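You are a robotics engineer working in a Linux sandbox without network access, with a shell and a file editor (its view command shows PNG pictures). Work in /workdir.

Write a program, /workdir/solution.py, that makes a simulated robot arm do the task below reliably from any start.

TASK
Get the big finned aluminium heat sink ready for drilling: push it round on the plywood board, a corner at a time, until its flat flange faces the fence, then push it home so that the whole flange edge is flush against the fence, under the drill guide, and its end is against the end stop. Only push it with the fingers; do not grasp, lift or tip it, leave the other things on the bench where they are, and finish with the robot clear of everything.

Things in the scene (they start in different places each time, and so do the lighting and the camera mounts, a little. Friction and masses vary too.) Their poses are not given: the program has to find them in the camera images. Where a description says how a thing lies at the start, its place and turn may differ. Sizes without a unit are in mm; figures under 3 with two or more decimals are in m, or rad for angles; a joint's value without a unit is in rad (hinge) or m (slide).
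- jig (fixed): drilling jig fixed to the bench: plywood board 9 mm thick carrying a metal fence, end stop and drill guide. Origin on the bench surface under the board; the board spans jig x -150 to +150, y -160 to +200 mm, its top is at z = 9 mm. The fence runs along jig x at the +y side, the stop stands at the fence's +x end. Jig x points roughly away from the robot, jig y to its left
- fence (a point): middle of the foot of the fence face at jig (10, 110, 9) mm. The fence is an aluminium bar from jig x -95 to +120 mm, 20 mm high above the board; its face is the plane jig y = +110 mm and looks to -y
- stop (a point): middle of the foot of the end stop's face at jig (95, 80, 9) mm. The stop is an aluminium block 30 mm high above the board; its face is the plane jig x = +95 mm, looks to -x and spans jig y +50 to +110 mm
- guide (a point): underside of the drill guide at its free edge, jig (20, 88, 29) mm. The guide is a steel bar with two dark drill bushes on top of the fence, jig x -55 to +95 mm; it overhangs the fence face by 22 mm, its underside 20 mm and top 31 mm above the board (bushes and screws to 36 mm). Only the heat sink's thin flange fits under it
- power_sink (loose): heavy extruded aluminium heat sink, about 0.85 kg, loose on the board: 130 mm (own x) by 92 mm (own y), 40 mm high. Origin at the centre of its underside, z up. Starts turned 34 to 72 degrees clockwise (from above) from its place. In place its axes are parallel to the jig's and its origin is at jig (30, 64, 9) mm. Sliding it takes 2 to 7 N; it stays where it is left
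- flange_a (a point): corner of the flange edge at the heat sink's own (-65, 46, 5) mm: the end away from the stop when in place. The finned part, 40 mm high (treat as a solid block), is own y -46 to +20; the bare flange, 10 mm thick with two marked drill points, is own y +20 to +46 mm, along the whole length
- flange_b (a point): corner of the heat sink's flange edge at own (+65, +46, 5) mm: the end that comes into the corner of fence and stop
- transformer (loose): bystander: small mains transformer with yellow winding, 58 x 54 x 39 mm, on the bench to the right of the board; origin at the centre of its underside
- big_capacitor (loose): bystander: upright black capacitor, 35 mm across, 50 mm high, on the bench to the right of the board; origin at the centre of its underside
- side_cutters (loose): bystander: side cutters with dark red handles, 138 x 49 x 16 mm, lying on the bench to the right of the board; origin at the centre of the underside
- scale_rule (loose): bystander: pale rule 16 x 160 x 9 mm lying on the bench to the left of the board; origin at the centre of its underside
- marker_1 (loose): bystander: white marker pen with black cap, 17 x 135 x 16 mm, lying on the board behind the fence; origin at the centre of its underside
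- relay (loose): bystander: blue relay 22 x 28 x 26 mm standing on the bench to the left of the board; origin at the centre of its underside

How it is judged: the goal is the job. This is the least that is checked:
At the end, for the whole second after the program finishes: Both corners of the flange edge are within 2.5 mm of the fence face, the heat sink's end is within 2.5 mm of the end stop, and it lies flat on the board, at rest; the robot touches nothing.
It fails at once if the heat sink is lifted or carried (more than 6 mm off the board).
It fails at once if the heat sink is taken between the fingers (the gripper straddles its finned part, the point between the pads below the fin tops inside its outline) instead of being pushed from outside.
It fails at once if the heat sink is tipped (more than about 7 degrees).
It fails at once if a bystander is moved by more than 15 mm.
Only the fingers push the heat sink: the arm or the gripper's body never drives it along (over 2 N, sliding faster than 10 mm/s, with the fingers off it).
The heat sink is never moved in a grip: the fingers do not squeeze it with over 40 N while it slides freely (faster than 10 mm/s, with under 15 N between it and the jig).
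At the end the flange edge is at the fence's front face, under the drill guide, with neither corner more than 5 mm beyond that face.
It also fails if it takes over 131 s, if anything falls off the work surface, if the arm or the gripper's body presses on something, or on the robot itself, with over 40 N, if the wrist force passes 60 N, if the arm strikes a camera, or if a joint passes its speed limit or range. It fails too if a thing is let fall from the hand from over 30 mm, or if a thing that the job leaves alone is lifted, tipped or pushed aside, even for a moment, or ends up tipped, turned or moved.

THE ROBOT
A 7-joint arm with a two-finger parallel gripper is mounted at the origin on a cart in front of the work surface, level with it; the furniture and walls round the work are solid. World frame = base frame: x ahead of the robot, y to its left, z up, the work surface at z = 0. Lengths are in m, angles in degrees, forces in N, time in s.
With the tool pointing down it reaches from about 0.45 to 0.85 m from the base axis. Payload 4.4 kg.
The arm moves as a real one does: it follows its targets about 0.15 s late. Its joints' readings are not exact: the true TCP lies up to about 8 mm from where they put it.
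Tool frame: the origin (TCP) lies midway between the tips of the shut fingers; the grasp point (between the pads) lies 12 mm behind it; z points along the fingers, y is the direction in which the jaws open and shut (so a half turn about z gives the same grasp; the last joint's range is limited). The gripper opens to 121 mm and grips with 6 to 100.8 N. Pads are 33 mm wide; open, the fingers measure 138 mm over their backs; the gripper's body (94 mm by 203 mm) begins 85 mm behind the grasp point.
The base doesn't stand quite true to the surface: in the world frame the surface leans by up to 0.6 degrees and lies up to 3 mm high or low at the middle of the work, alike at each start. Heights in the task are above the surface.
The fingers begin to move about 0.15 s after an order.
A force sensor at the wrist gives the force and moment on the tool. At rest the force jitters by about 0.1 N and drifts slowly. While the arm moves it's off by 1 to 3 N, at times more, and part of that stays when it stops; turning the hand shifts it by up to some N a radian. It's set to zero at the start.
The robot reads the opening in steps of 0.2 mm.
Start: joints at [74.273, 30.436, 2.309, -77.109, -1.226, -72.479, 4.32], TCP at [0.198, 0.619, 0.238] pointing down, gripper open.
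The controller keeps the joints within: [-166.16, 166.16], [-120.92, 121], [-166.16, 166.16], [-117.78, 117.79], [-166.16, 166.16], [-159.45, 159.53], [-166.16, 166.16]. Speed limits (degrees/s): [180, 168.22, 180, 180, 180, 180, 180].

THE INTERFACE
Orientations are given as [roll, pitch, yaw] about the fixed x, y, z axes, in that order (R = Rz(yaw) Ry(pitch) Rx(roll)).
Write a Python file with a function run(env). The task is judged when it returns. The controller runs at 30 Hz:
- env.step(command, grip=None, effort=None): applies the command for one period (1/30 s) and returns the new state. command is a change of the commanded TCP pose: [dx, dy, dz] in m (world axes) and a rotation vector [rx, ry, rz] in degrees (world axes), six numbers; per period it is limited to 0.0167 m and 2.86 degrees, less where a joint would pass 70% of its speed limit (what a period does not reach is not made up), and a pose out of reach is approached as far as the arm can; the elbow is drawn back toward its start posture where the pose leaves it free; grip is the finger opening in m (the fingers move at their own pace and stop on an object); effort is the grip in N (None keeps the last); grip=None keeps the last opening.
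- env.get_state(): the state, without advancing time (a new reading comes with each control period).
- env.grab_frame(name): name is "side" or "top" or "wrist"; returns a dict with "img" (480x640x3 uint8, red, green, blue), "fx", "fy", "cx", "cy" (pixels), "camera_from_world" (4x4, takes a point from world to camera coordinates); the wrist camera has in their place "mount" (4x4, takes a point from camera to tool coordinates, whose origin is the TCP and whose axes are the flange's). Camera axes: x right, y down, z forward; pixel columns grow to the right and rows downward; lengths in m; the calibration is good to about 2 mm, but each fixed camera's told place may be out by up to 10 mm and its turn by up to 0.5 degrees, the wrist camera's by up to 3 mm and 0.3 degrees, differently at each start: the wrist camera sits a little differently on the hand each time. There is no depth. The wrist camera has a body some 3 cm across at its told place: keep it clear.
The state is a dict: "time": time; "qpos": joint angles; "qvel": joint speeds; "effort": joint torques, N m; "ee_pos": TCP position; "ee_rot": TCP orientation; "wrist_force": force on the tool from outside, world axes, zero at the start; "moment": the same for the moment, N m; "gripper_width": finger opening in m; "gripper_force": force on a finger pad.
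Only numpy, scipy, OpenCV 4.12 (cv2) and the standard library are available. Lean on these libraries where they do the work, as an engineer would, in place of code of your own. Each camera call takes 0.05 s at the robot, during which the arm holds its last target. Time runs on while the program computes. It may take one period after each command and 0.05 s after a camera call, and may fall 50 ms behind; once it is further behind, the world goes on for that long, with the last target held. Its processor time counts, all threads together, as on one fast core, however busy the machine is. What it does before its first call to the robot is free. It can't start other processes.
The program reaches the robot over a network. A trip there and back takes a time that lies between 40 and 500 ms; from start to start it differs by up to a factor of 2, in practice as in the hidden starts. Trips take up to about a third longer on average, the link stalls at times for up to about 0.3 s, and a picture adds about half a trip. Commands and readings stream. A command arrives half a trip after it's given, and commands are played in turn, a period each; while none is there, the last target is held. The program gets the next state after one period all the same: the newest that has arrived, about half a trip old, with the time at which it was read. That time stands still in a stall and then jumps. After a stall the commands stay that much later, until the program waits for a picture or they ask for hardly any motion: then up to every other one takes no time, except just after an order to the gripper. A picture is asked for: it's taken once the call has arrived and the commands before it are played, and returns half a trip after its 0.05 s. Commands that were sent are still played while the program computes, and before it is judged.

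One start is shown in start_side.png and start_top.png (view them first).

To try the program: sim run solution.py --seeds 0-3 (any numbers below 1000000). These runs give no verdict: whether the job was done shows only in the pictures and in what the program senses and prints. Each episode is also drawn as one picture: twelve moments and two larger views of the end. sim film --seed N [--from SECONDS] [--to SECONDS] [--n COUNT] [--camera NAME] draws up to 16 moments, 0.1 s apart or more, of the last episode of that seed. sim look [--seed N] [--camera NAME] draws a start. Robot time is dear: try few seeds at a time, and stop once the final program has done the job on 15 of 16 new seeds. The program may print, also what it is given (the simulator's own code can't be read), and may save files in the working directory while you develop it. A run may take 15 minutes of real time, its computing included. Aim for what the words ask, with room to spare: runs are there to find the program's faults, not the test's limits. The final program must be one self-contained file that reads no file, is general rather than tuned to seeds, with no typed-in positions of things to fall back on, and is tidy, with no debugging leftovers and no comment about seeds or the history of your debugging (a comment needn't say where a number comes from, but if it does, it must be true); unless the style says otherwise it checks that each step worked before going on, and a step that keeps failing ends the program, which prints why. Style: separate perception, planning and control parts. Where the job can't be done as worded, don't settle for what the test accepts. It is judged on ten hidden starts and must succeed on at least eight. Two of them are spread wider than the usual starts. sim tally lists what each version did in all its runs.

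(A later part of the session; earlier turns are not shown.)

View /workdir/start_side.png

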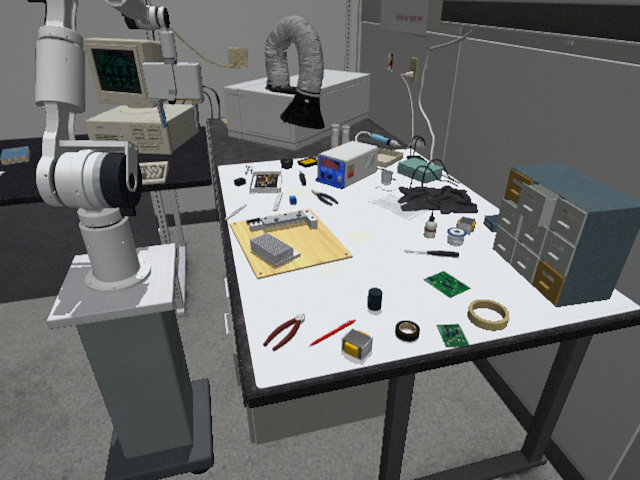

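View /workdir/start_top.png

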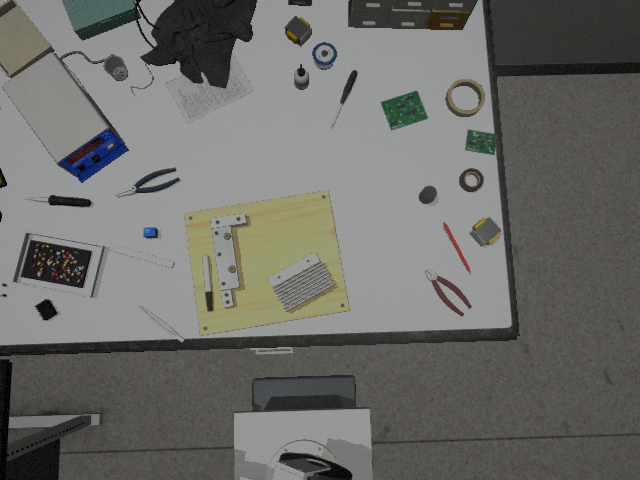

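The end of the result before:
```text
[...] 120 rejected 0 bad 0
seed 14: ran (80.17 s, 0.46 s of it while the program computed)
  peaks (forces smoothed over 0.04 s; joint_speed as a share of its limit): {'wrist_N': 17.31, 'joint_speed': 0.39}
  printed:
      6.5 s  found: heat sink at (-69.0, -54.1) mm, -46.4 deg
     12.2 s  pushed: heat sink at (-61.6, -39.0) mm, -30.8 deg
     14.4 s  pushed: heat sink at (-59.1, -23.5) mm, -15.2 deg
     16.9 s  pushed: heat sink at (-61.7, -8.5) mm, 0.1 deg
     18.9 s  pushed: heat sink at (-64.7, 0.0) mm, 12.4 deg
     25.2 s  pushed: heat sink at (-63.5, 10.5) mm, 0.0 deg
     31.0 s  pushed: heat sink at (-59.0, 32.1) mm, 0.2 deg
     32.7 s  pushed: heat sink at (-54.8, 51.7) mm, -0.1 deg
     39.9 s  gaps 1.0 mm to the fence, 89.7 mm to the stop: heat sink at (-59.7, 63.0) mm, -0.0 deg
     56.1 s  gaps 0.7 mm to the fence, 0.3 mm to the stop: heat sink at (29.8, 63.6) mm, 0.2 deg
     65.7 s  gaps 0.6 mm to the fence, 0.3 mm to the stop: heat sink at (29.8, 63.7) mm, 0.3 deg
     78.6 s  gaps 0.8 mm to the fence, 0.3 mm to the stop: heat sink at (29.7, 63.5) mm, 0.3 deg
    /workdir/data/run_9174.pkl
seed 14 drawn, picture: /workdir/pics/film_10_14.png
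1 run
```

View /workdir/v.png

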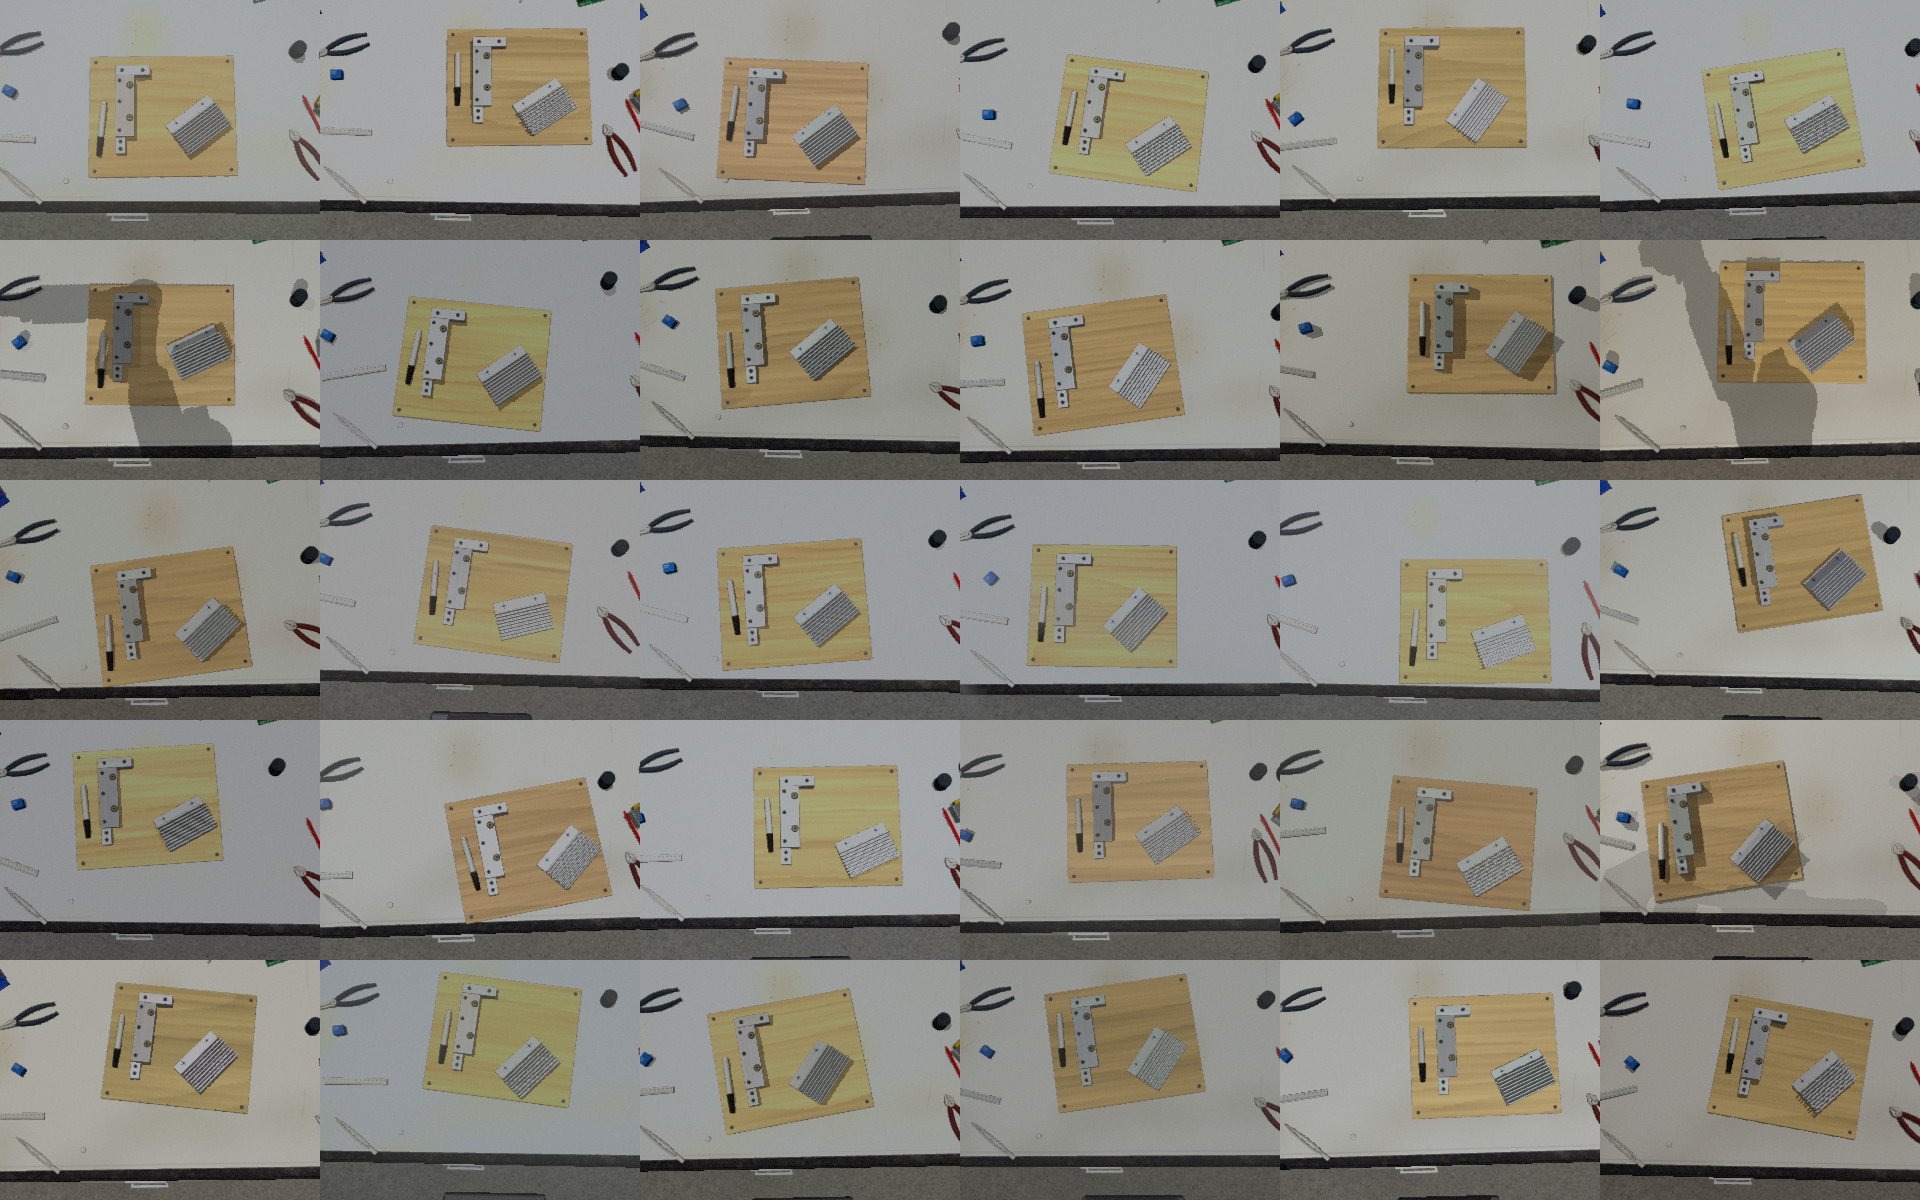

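```bash
cd /workdir; awk 'length>110{print FILENAME": "FNR": "length}' solution.py; sed -n 1,125p solution.py; sed -n '/^class Job/,$p' solution.py
```

```text
"""Push the heat sink round by a corner, then home against the jig's fence and end stop.

Perception fits box models of the jig and the heat sink to their outlines against the plywood.
Planning turns the fitted poses into short pushes. Control streams these to the arm and ends
each push against the jig on the wrist force. Units are m, rad, N and s.
"""
import itertools
from dataclasses import dataclass

import cv2
import numpy as np
from scipy.ndimage import map_coordinates
from scipy.optimize import least_squares
from scipy.spatial.transform import Rotation

MM = 1e-3
DEG = np.pi / 180


class TaskError(Exception):
    """A step that could not be completed; the message says why."""


# ------------------------------------------------------------------ geometry

def box(x, y, z):
    """The eight corners, in m, of a box given by its three ranges in mm."""
    return np.array(list(itertools.product(x, y, z))) * MM


# The board frame is the jig frame raised to the top of the board.
BOARD = box((-150, 150), (-160, 200), (-9, 0))
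FENCE = box((-95, 120), (110, 134), (0, 20))
STOP = box((95, 120), (50, 134), (0, 30))
GUIDE = box((-55, 95), (88, 134), (20, 31))
SINK_BASE = box((-65, 65), (-46, 46), (0, 10))
SINK_FINS = box((-65, 65), (-46, 20), (0, 40))
BOARD_TOP = 9 * MM


def transform(rotation, translation):
    matrix = np.eye(4)
    matrix[:3, :3], matrix[:3, 3] = rotation.as_matrix(), translation
    return matrix


def planar(pose, z=0.0):
    """The 4x4 transform of a planar pose (x, y, yaw)."""
    return transform(Rotation.from_euler("z", pose[2]), [pose[0], pose[1], z])


def apply(matrix, points):
    return np.asarray(points) @ matrix[:3, :3].T + matrix[:3, 3]


def heading(angle):
    return np.array([np.cos(angle), np.sin(angle)])


def tool_pose(state):
    return transform(Rotation.from_euler("xyz", state["ee_rot"], degrees=True), state["ee_pos"])


# ---------------------------------------------------------------- perception

EDGE_SPILL = 1.2  # pixels of edge shift per e-fold of contrast


@dataclass
class Scene:
    board: np.ndarray  # world from board frame
    sink: np.ndarray   # x, y, yaw of the heat sink in the board frame


class View:
    """A calibrated picture, reduced to a map of how wood-coloured each pixel is."""

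    HAND_ROW = 312  # the gripper's body fills the wrist picture below this row

    def __init__(self, frame, state):
        self.focal = np.array([frame["fx"], frame["fy"]])
        self.centre = np.array([frame["cx"], frame["cy"]])
        rgb = cv2.GaussianBlur(frame["img"].astype(np.float32), (0, 0), 0.7)
        warm = (rgb[..., 0] + rgb[..., 1]) / 2
        self.brightness = warm + 5
        self.wood = (warm - rgb[..., 2]) / self.brightness  # a ratio, so shadows drop out
        self.usable = np.zeros(self.wood.shape, np.uint8)
        self.usable[2:-2, 2:-2] = 1
        if "mount" in frame:
            tool = tool_pose(state)
            self.from_world = np.linalg.inv(tool @ frame["mount"])
            half = state["gripper_width"] / MM / 2
            for side in (-1, 1):
                finger = np.vstack([box((-18, 18), (side * (half - 5), side * (half + 14)), (2, 2)),
                                    box((-23, 23), (side * (half - 5), side * (half + 26)), (-90, -90))])
                self.paint(self.usable, apply(tool, finger), 0)
            self.usable[self.HAND_ROW:] = 0
        else:
            self.from_world = frame["camera_from_world"]

    def project(self, points):
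        local = apply(self.from_world, points)
        return local[..., :2] / local[..., 2:] * self.focal + self.centre

    def on_plane(self, pixels, z):
        """World x, y at which the pixels' rays meet the level plane at height z."""
        camera = np.linalg.inv(self.from_world)
        rays = np.c_[(pixels - self.centre) / self.focal, np.ones(len(pixels))] @ camera[:3, :3].T
        return camera[:2, 3] + rays[:, :2] * (z - camera[2, 3]) / rays[:, 2:]

    def paint(self, image, points, value):
        hull = cv2.convexHull(np.round(self.project(points) * 16).astype(np.int32))
        cv2.fillConvexPoly(image, hull, value, shift=4)


def sample(image, pixels, order=1):
    return map_coordinates(image, [pixels[..., 1], pixels[..., 0]], order=order, mode="nearest")


def rectangle(points):
    """Centre, (long, short) sides and long-side direction of the rectangle round the points."""
    centre, size, angle = cv2.minAreaRect((points / MM).astype(np.float32))
    return np.array(centre) * MM, np.sort(size)[::-1] * MM, (angle + 90 * (size[1] > size[0])) * DEG


class Job:
    """The steps of the task, each checked with the wrist camera before the next."""

    def __init__(self, env):
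        self.arm = Arm(env)
        self.scene = None
        self.contact = None  # set while the fingers are down at the heat sink

    def report(self, text):
        x, y, yaw = self.scene.sink
        print(f"{self.arm.state['time']:5.1f} s  {text}: heat sink at "
              f"({x / MM:.1f}, {y / MM:.1f}) mm, {yaw / DEG:.1f} deg")

    def look(self, expected=None, board_slack=3 * MM, radii=(20, 10, 5, 3), need_jig=False):
        """Update the scene from the wrist camera, searching more widely if the first fit is poor."""
        guesses = [self.scene.sink if expected is None else expected]
        for _ in range(3):
            view = self.arm.view("wrist")
            fits = [fit_scene(view, Scene(self.scene.board, guess), board_slack, radii) for guess in guesses]
            scene, jig_match, sink_match = max(fits, key=lambda fit: fit[2])
            if sink_match > 0.7 and (jig_match > 0.7 or not need_jig):
                self.scene = scene
                return
            guesses = [self.scene.sink] + [guesses[0] + [0, 0, turn * DEG] for turn in (-8, 0, 8)]
            radii = (35, 20, 10, 5, 3)
        raise TaskError("the wrist picture does not match the jig and the heat sink")

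    def survey(self):
        for _ in range(3):
            self.scene = find_scene(self.arm.view("top"))
            if self.scene:
                break
        else:
            raise TaskError("the top camera does not show the board with the heat sink on it")
        self.arm.set_opening(0.0)
        for pose in survey_poses(self.scene.board, self.arm.pose):
            self.arm.move(pose, TRAVEL_SPEED)
        self.look(board_slack=15 * MM, radii=(35, 20, 10, 5, 3), need_jig=True)
        self.report("found")

    def pose_at(self, sink, gap=0.0, height=PUSH_HEIGHT):
        return contact_pose(self.scene.board, sink, self.contact, gap, height)

    def engage(self, contact):
        """Bring the fingers down just outside a contact, unless they are there already."""
        if contact is self.contact:
            return
        self.withdraw()
        self.contact = contact
        self.arm.set_opening(contact.opening)
        self.arm.move(self.pose_at(self.scene.sink, STANDOFF, HOVER_HEIGHT), TRAVEL_SPEED)
        self.look()
        self.arm.zero_force()
        if not self.arm.move(self.pose_at(self.scene.sink, STANDOFF), APPROACH_SPEED, SEATED_FORCE):
            self.contact = None
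            self.arm.move(self.arm.shifted([0, 0, HOVER_HEIGHT]), APPROACH_SPEED)
            raise TaskError("the fingers met something on the way down")

    def withdraw(self):
        """Back the fingers off the heat sink and raise them above it."""
        if self.contact is None:
            return
        normal = self.scene.board[:3, :2] @ heading(self.scene.sink[2] + self.contact.direction)
        self.arm.move(self.arm.shifted(-STANDOFF * normal), APPROACH_SPEED)
        self.arm.move(self.arm.shifted([0, 0, HOVER_HEIGHT - PUSH_HEIGHT]), APPROACH_SPEED)
        self.contact = None

    def stroke(self, goal):
        """Push the heat sink across the open board toward a pose and see where it went."""
        if hits_jig(self.scene.sink, goal):
            raise TaskError("the jig is in the way of the next push")
        if not self.arm.move(self.pose_at(goal), PUSH_SPEED, JAM_FORCE):
            raise TaskError("the heat sink jammed on the open board")
        self.look(goal)
        self.report("pushed")

    def seat(self, goal, drag=0.0):
        """Push until the jig stops the heat sink, creeping over the last millimetres.

        The fingers drag toward the fence by the given share of their travel.
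        """
        board = self.scene.board[:3, :2]
        normal, travel = heading(self.contact.direction), goal[:2] - self.scene.sink[:2]
        goal = goal + [0, min(drag * (travel @ normal), 5 * MM), 0]
        if self.arm.move(self.pose_at(goal, CREEP_START), PUSH_SPEED, JAM_FORCE):
            beyond = self.arm.shifted(CREEP_LENGTH * board @ (normal + [0, drag]))
            self.arm.move(beyond, CREEP_SPEED, SEATED_FORCE, eased=False)
        self.scene.sink = np.minimum(goal, HOME)
        self.withdraw()

    def turn(self):
        """Push near a corner, stroke by stroke, until the flange faces the fence."""
        for _ in range(10):
            if abs(self.scene.sink[2]) < TURN_TOLERANCE:
                return
            self.engage(plan_turn(self.scene.sink)[0])
            self.stroke(plan_turn(self.scene.sink)[1])
        raise TaskError("the heat sink would not turn to face the fence")

    def push_to_fence(self):
        """Both fingers, apart on the back face, keep the heat sink square as it slides."""
        self.engage(BACK_FACE)
        for _ in range(6):
            if self.scene.sink[1] > STAGING_Y - 8 * MM:
                return self.seat(np.array([self.scene.sink[0], HOME[1], 0.0]))
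            self.stroke(plan_slide(self.scene.sink))
        raise TaskError("the heat sink would not slide to the fence")

    def push_to_stop(self):
        self.engage(END_FACE)
        self.seat(np.array([HOME[0], self.scene.sink[1], 0.0]), drag=0.12)

    def inspect(self):
        self.arm.set_opening(0.0)
        self.arm.move(inspection_pose(self.scene.board), TRAVEL_SPEED)
        self.look(need_jig=True)
        fence_gap, stop_gap = home_gaps(self.scene.sink)
        self.report(f"gaps {fence_gap / MM:.1f} mm to the fence, {stop_gap / MM:.1f} mm to the stop")
        return fence_gap, stop_gap

    def push_home(self):
        """Push to the fence, then close the wider gap until none is left."""
        push = self.push_to_fence
        while self.arm.state["time"] < LAST_START:
            push()
            fence_gap, stop_gap = self.inspect()
            if max(fence_gap, stop_gap) < HOME_TOLERANCE:
                return
            push = self.push_to_fence if fence_gap > min(stop_gap, 4 * MM) else self.push_to_stop
        raise TaskError("the heat sink would not seat against both fence and stop")


def run(env):
    job = Job(env)
    try:
        job.survey()
        job.turn()
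        job.push_home()
        print("Done: the heat sink is against the fence and the stop.")
    except TaskError as error:
        print(f"Stopped: {error}.")
        job.withdraw()
    job.arm.hold(0.5)
```

```bash
cd /workdir; python3 - <<'E'
s=open('solution.py').read()
s=s.replace("""            push = self.push_to_fence if fence_gap > min(stop_gap, 4 * MM) else self.push_to_stop""","""            near_fence = fence_gap < 4 * MM
            push = self.push_to_stop if near_fence and stop_gap > fence_gap else self.push_to_fence""")
s=s.replace('"""Push to the fence, then close the wider gap until none is left."""','"""Bring the heat sink to the fence, then close the wider gap until none is left."""')
open('solution.py','w').write(s)
E
for k in 112 116 119 123; do sim run solution.py --seeds $k; done | grep -v pushed; sim run solution.py --seeds 200-203 | grep -v pushed
```

```text
seed 112: ran (50.16 s, 0.11 s of it while the program computed)
  peaks (forces smoothed over 0.04 s; joint_speed as a share of its limit): {'wrist_N': 17.35, 'joint_speed': 0.37}
  printed:
      6.5 s  found: heat sink at (-47.0, -67.2) mm, -53.7 deg
     34.0 s  gaps 1.0 mm to the fence, 51.6 mm to the stop: heat sink at (-21.5, 63.2) mm, 0.2 deg
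     48.0 s  gaps 1.1 mm to the fence, 0.4 mm to the stop: heat sink at (29.6, 63.1) mm, 0.1 deg
    Done: the heat sink is against the fence and the stop.
seed 112 drawn, picture: /workdir/pics/film_11_112.png
1 run
seed 116: ran (48.77 s, 0.05 s of it while the program computed)
  peaks (forces smoothed over 0.04 s; joint_speed as a share of its limit): {'wrist_N': 15.22, 'joint_speed': 0.35}
  printed:
      7.4 s  found: heat sink at (-51.8, -48.5) mm, -70.7 deg
     33.5 s  gaps 0.7 mm to the fence, 46.4 mm to the stop: heat sink at (-16.4, 63.3) mm, 0.0 deg
     46.6 s  gaps 0.9 mm to the fence, 0.5 mm to the stop: heat sink at (29.5, 63.2) mm, 0.1 deg
    Done: the heat sink is against the fence and the stop.
seed 116 drawn, picture: /workdir/pics/film_12_116.png
1 run
seed 119: ran (54.5 s, 0.17 s of it while the program computed)
  peaks (forces smoothed over 0.04 s; joint_speed as a share of its limit): {'wrist_N': 14.77, 'joint_speed': 0.33}
  printed:
      7.4 s  found: heat sink at (-38.7, -75.5) mm, -51.2 deg
     37.8 s  gaps 0.8 mm to the fence, 41.2 mm to the stop: heat sink at (-11.1, 63.4) mm, 0.1 deg
     52.3 s  gaps 0.4 mm to the fence, 0.1 mm to the stop: heat sink at (29.9, 63.7) mm, 0.1 deg
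    Done: the heat sink is against the fence and the stop.
seed 119 drawn, picture: /workdir/pics/film_13_119.png
1 run
seed 123: ran (47.78 s, 0.05 s of it while the program computed)
  peaks (forces smoothed over 0.04 s; joint_speed as a share of its limit): {'wrist_N': 13.73, 'joint_speed': 0.38}
  printed:
      5.8 s  found: heat sink at (-68.1, -72.8) mm, -49.7 deg
     31.9 s  gaps 0.8 mm to the fence, 69.6 mm to the stop: heat sink at (-39.6, 63.2) mm, -0.0 deg
     45.7 s  gaps 0.9 mm to the fence, 0.3 mm to the stop: heat sink at (29.7, 63.2) mm, 0.1 deg
    Done: the heat sink is against the fence and the stop.
seed 123 drawn, picture: /workdir/pics/film_14_123.png
1 run
seed 200: ran (50.05 s, 0.16 s of it while the program computed)
  peaks (forces smoothed over 0.04 s; joint_speed as a share of its limit): {'wrist_N': 18.37, 'joint_speed': 0.36}
  printed:
      6.9 s  found: heat sink at (-63.7, -67.8) mm, -55.2 deg
     34.2 s  gaps 0.7 mm to the fence, 65.8 mm to the stop: heat sink at (-35.8, 63.3) mm, 0.0 deg
     47.9 s  gaps 0.4 mm to the fence, 0.5 mm to the stop: heat sink at (29.6, 63.8) mm, 0.2 deg
    Done: the heat sink is against the fence and the stop.
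seed 201: ran (50.13 s, 0.07 s of it while the program computed)
  peaks (forces smoothed over 0.04 s; joint_speed as a share of its limit): {'wrist_N': 15.33, 'joint_speed': 0.35}
  printed:
      7.4 s  found: heat sink at (-20.4, -73.1) mm, -60.5 deg
     35.1 s  gaps 0.6 mm to the fence, 22.6 mm to the stop: heat sink at (7.4, 63.4) mm, 0.0 deg
     48.0 s  gaps 0.7 mm to the fence, 0.2 mm to the stop: heat sink at (29.8, 63.3) mm, -0.0 deg
    Done: the heat sink is against the fence and the stop.
seed 202: ran (51.04 s, 0.06 s of it while the program computed)
  peaks (forces smoothed over 0.04 s; joint_speed as a share of its limit): {'wrist_N': 14.31, 'joint_speed': 0.37}
  printed:
      6.5 s  found: heat sink at (-51.8, -63.6) mm, -63.9 deg
     34.8 s  gaps 0.7 mm to the fence, 51.1 mm to the stop: heat sink at (-21.1, 63.4) mm, 0.0 deg
     48.9 s  gaps 0.5 mm to the fence, 0.0 mm to the stop: heat sink at (30.0, 63.5) mm, 0.0 deg
    Done: the heat sink is against the fence and the stop.
seed 203: ran (45.63 s, 0.12 s of it while the program computed)
  peaks (forces smoothed over 0.04 s; joint_speed as a share of its limit): {'wrist_N': 15.63, 'joint_speed': 0.38}
  printed:
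      6.0 s  found: heat sink at (-48.2, -53.4) mm, -48.9 deg
     30.2 s  gaps 0.8 mm to the fence, 55.7 mm to the stop: heat sink at (-25.7, 63.3) mm, 0.0 deg
     43.6 s  gaps 0.7 mm to the fence, 0.3 mm to the stop: heat sink at (29.8, 63.5) mm, 0.2 deg
    Done: the heat sink is against the fence and the stop.
seed 200 drawn, picture: /workdir/pics/film_18_200.png
seed 201 drawn, picture: /workdir/pics/film_18_201.png
seed 202 drawn, picture: /workdir/pics/film_18_202.png
seed 203 drawn, picture: /workdir/pics/film_18_203.png
4 run
```

```bash
cd /workdir; sim run solution.py --seeds 204-211 | grep -v -e pushed -e drawn; sim tally; python3 - <<'E'
import cv2,glob,numpy as np
o=[];t=[]
for k in [112,116,119,123,*range(200,212)]:
    im=cv2.imread(glob.glob(f'pics/film_*_{k}.png')[0]); a=im[675:900,0:400].copy(); b=cv2.resize(im[675:,600:],(300,225),interpolation=cv2.INTER_AREA)
    cv2.putText(a,str(k),(5,215),0,.7,(0,0,255),2); o.append(np.hstack([a[:,:360],b]))
o+=[o[0]*0]*2
cv2.imwrite('v.png',np.vstack([np.hstack(o[i:i+3]) for i in range(0,18,3)]))
E
sim film --seed 112 --from 36 --to 46 --n 6 --camera side | tee dev/f.txt; cp $(grep -o '/workdir.*png' dev/f.txt) v2.png
```

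View /workdir/v.png

View /workdir/v2.png

```text
seed 204: ran (48.69 s, 0.06 s of it while the program computed)
  peaks (forces smoothed over 0.04 s; joint_speed as a share of its limit): {'wrist_N': 16.29, 'joint_speed': 0.41}
  printed:
      6.6 s  found: heat sink at (-50.5, -45.9) mm, -49.6 deg
     32.0 s  gaps 0.6 mm to the fence, 68.1 mm to the stop: heat sink at (-38.0, 63.5) mm, 0.1 deg
     46.5 s  gaps 0.9 mm to the fence, 0.4 mm to the stop: heat sink at (29.6, 63.3) mm, 0.2 deg
    Done: the heat sink is against the fence and the stop.
seed 205: ran (47.55 s, 0.11 s of it while the program computed)
  peaks (forces smoothed over 0.04 s; joint_speed as a share of its limit): {'wrist_N': 16.84, 'joint_speed': 0.38}
  printed:
      6.2 s  found: heat sink at (-53.3, -64.2) mm, -66.4 deg
     32.9 s  gaps 0.7 mm to the fence, 48.8 mm to the stop: heat sink at (-18.7, 63.3) mm, 0.1 deg
     45.4 s  gaps 0.7 mm to the fence, 0.3 mm to the stop: heat sink at (29.8, 63.4) mm, 0.1 deg
    Done: the heat sink is against the fence and the stop.
seed 206: ran (47.23 s, 0.05 s of it while the program computed)
  peaks (forces smoothed over 0.04 s; joint_speed as a share of its limit): {'wrist_N': 15.34, 'joint_speed': 0.36}
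  printed:
      6.8 s  found: heat sink at (-48.6, -57.6) mm, -54.7 deg
     32.4 s  gaps 0.9 mm to the fence, 55.7 mm to the stop: heat sink at (-25.6, 63.2) mm, 0.1 deg
     45.1 s  gaps 0.8 mm to the fence, 0.4 mm to the stop: heat sink at (29.6, 63.4) mm, 0.1 deg
    Done: the heat sink is against the fence and the stop.
seed 207: ran (46.93 s, 0.05 s of it while the program computed)
  peaks (forces smoothed over 0.04 s; joint_speed as a share of its limit): {'wrist_N': 17.66, 'joint_speed': 0.36}
  printed:
      7.0 s  found: heat sink at (-48.5, -47.5) mm, -39.9 deg
     31.3 s  gaps 0.8 mm to the fence, 60.9 mm to the stop: heat sink at (-30.9, 63.2) mm, -0.0 deg
     44.6 s  gaps 1.2 mm to the fence, 0.4 mm to the stop: heat sink at (29.7, 63.1) mm, 0.2 deg
    Done: the heat sink is against the fence and the stop.
seed 208: ran (44.23 s, 0.07 s of it while the program computed)
  peaks (forces smoothed over 0.04 s; joint_speed as a share of its limit): {'wrist_N': 16.91, 'joint_speed': 0.39}
  printed:
      6.0 s  found: heat sink at (-33.9, -48.2) mm, -41.9 deg
     29.4 s  gaps 0.8 mm to the fence, 47.8 mm to the stop: heat sink at (-17.8, 63.2) mm, 0.0 deg
     42.1 s  gaps 1.0 mm to the fence, 0.2 mm to the stop: heat sink at (29.8, 63.2) mm, 0.2 deg
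    Done: the heat sink is against the fence and the stop.
seed 209: ran (53.03 s, 0.06 s of it while the program computed)
  peaks (forces smoothed over 0.04 s; joint_speed as a share of its limit): {'wrist_N': 17.44, 'joint_speed': 0.34}
  printed:
      7.5 s  found: heat sink at (-57.8, -58.0) mm, -62.9 deg
     36.6 s  gaps 0.6 mm to the fence, 58.1 mm to the stop: heat sink at (-28.1, 63.5) mm, 0.1 deg
     50.7 s  gaps 1.0 mm to the fence, 0.4 mm to the stop: heat sink at (29.7, 63.2) mm, 0.2 deg
    Done: the heat sink is against the fence and the stop.
seed 210: ran (51.53 s, 0.11 s of it while the program computed)
  peaks (forces smoothed over 0.04 s; joint_speed as a share of its limit): {'wrist_N': 15.69, 'joint_speed': 0.41}
  printed:
      6.1 s  found: heat sink at (-42.6, -74.7) mm, -67.4 deg
     36.0 s  gaps 0.8 mm to the fence, 48.8 mm to the stop: heat sink at (-18.8, 63.3) mm, 0.1 deg
     49.5 s  gaps 0.4 mm to the fence, 0.0 mm to the stop: heat sink at (30.0, 63.6) mm, 0.0 deg
    Done: the heat sink is against the fence and the stop.
seed 211: ran (45.43 s, 0.06 s of it while the program computed)
  peaks (forces smoothed over 0.04 s; joint_speed as a share of its limit): {'wrist_N': 16.29, 'joint_speed': 0.38}
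  printed:
      6.3 s  found: heat sink at (-59.4, -61.5) mm, -41.4 deg
     29.3 s  gaps 0.8 mm to the fence, 69.0 mm to the stop: heat sink at (-39.0, 63.2) mm, 0.0 deg
     43.4 s  gaps 0.6 mm to the fence, 0.2 mm to the stop: heat sink at (29.8, 63.4) mm, 0.0 deg
    Done: the heat sink is against the fence and the stop.
8 run
version 1, dev/cap.py: 2 runs, on seeds 0-1; peak wrist force 0 N, highest fall 0 mm, largest shift of a thing to be left alone 0 mm
version 2, dev/ex.py: 1 runs, on seeds 0; peak wrist force 28 N, highest fall 0 mm, largest shift of a thing to be left alone 0 mm
version 3, dev/x.py: 1 runs, on seeds 3; peak wrist force 3 N, highest fall 0 mm, largest shift of a thing to be left alone 0 mm
version 4, dev/x.py: 1 runs, on seeds 4; peak wrist force 13 N, highest fall 0 mm, largest shift of a thing to be left alone 0 mm
version 5, dev/x.py: 4 runs, on seeds 10-13; peak wrist force 18 N, highest fall 0 mm, largest shift of a thing to be left alone 0 mm
version 6, dev/x.py: 1 runs, on seeds 14; peak wrist force 17 N, highest fall 0 mm, largest shift of a thing to be left alone 0 mm
version 7, solution.py as it stands: 16 runs, on seeds 112,116,119,123,200-211; peak wrist force 18 N, highest fall 0 mm, largest shift of a thing to be left alone 0 mm
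picture: /workdir/pics/part_0_112.png
```

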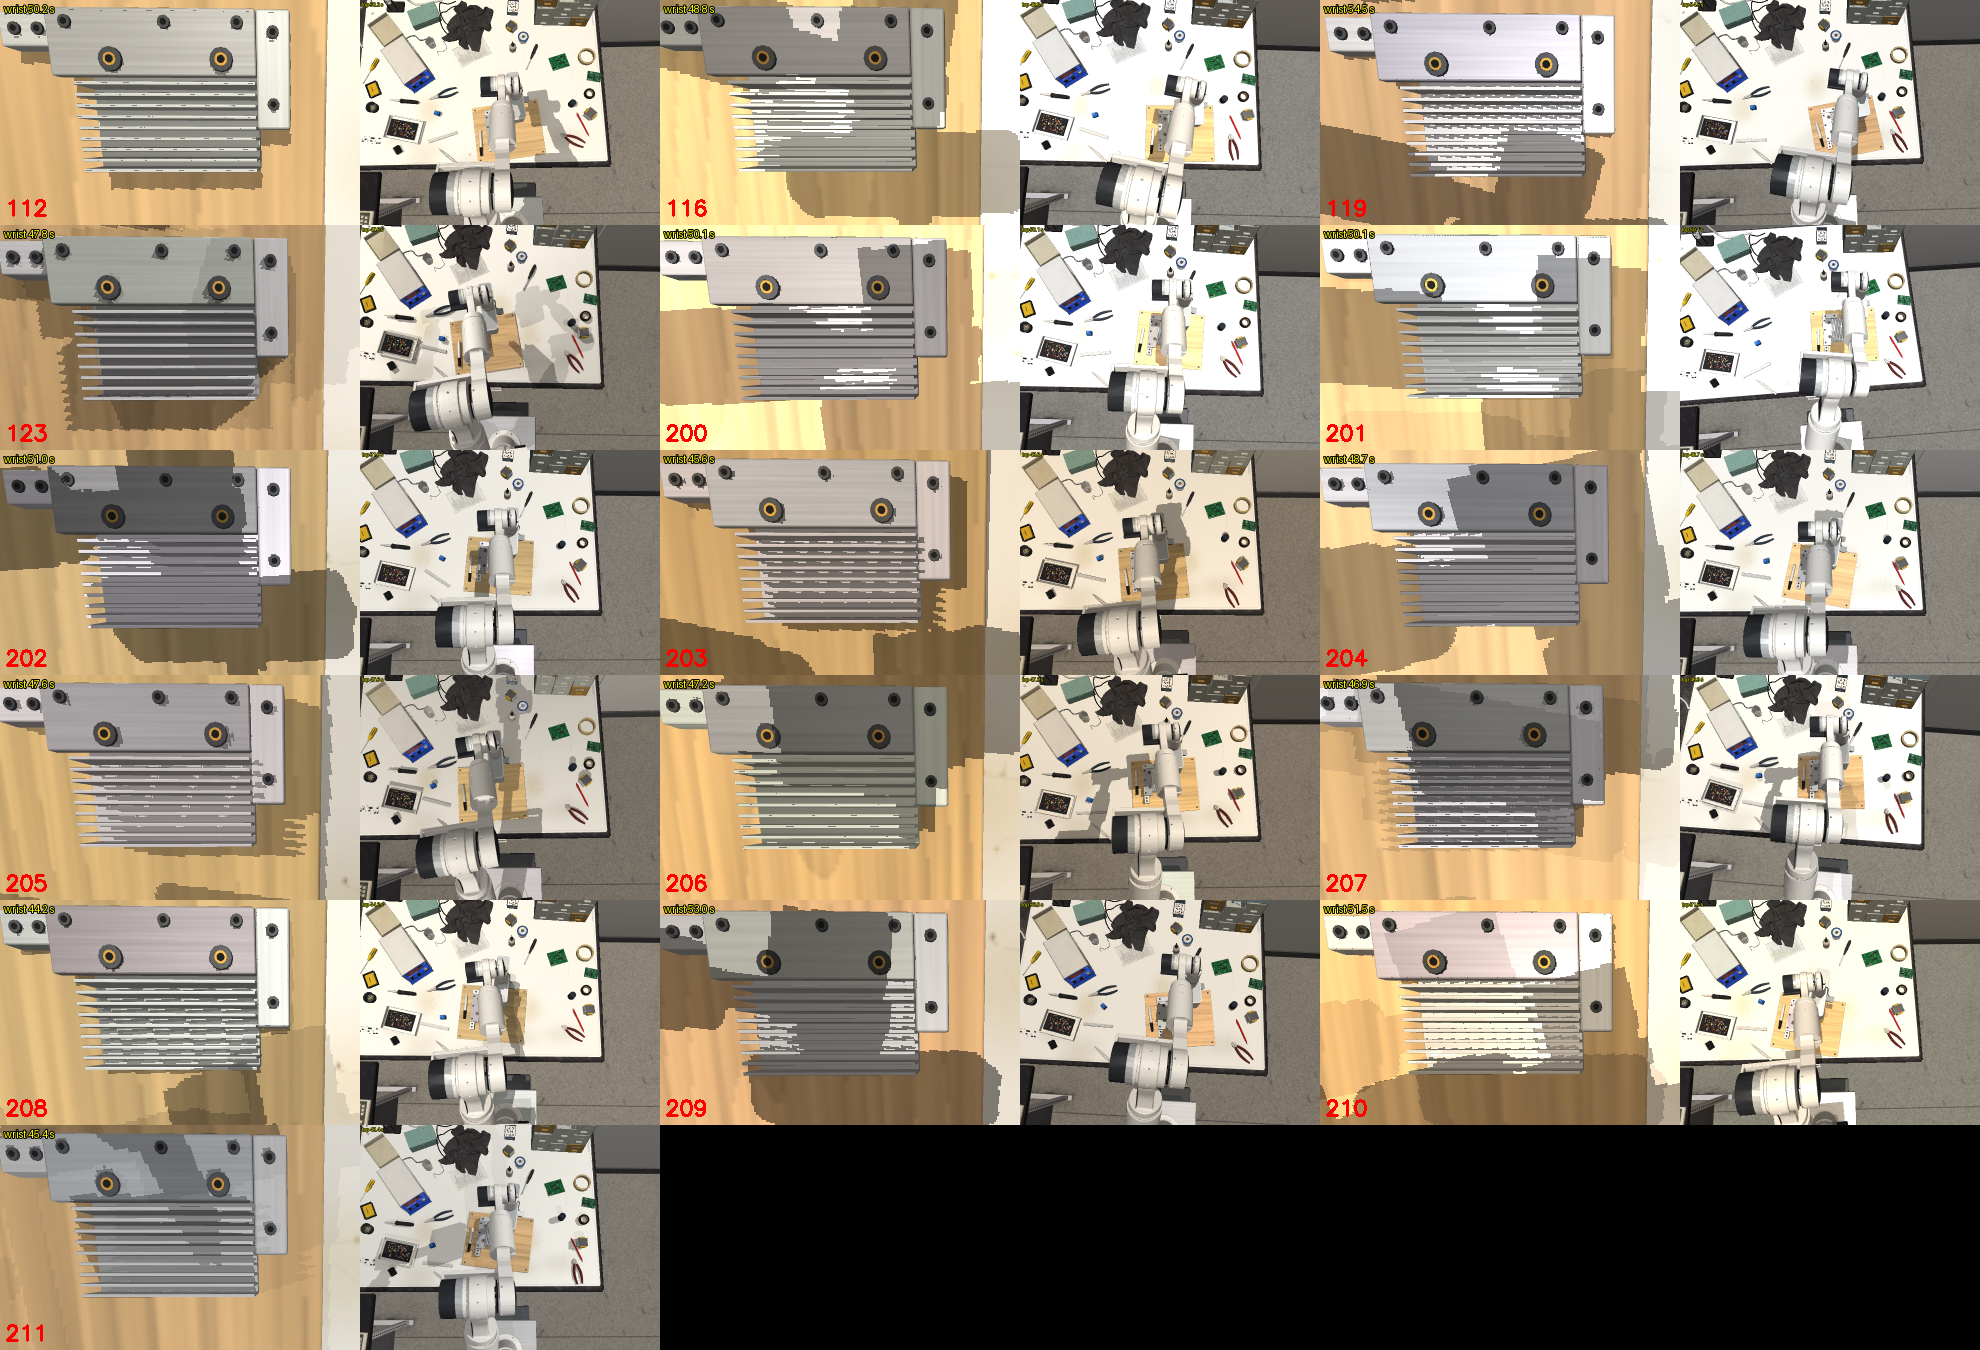

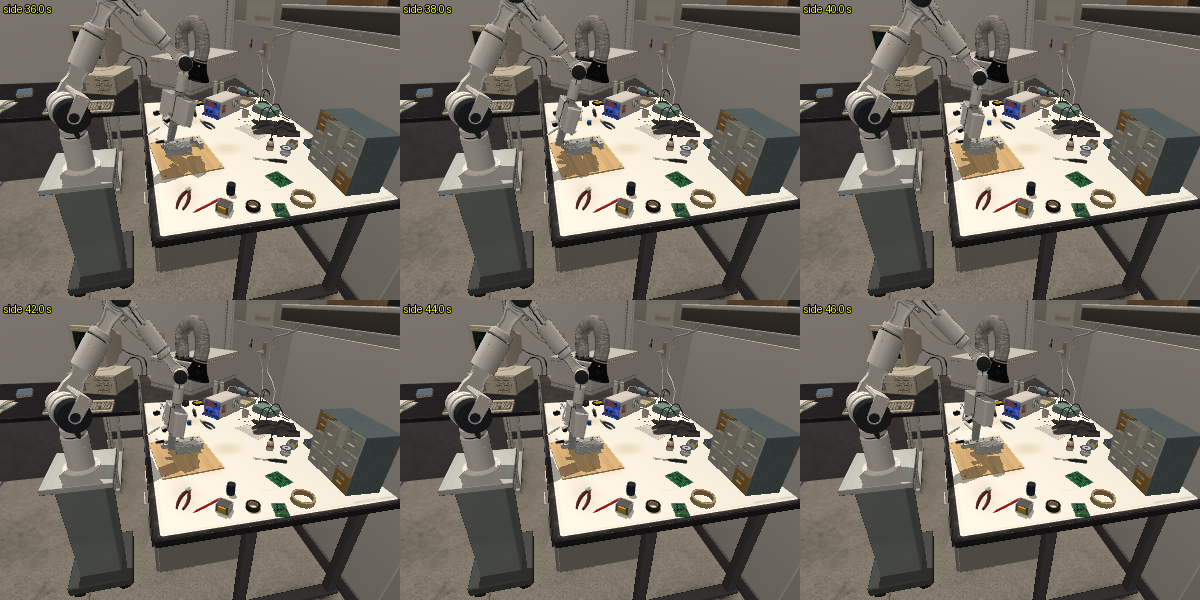

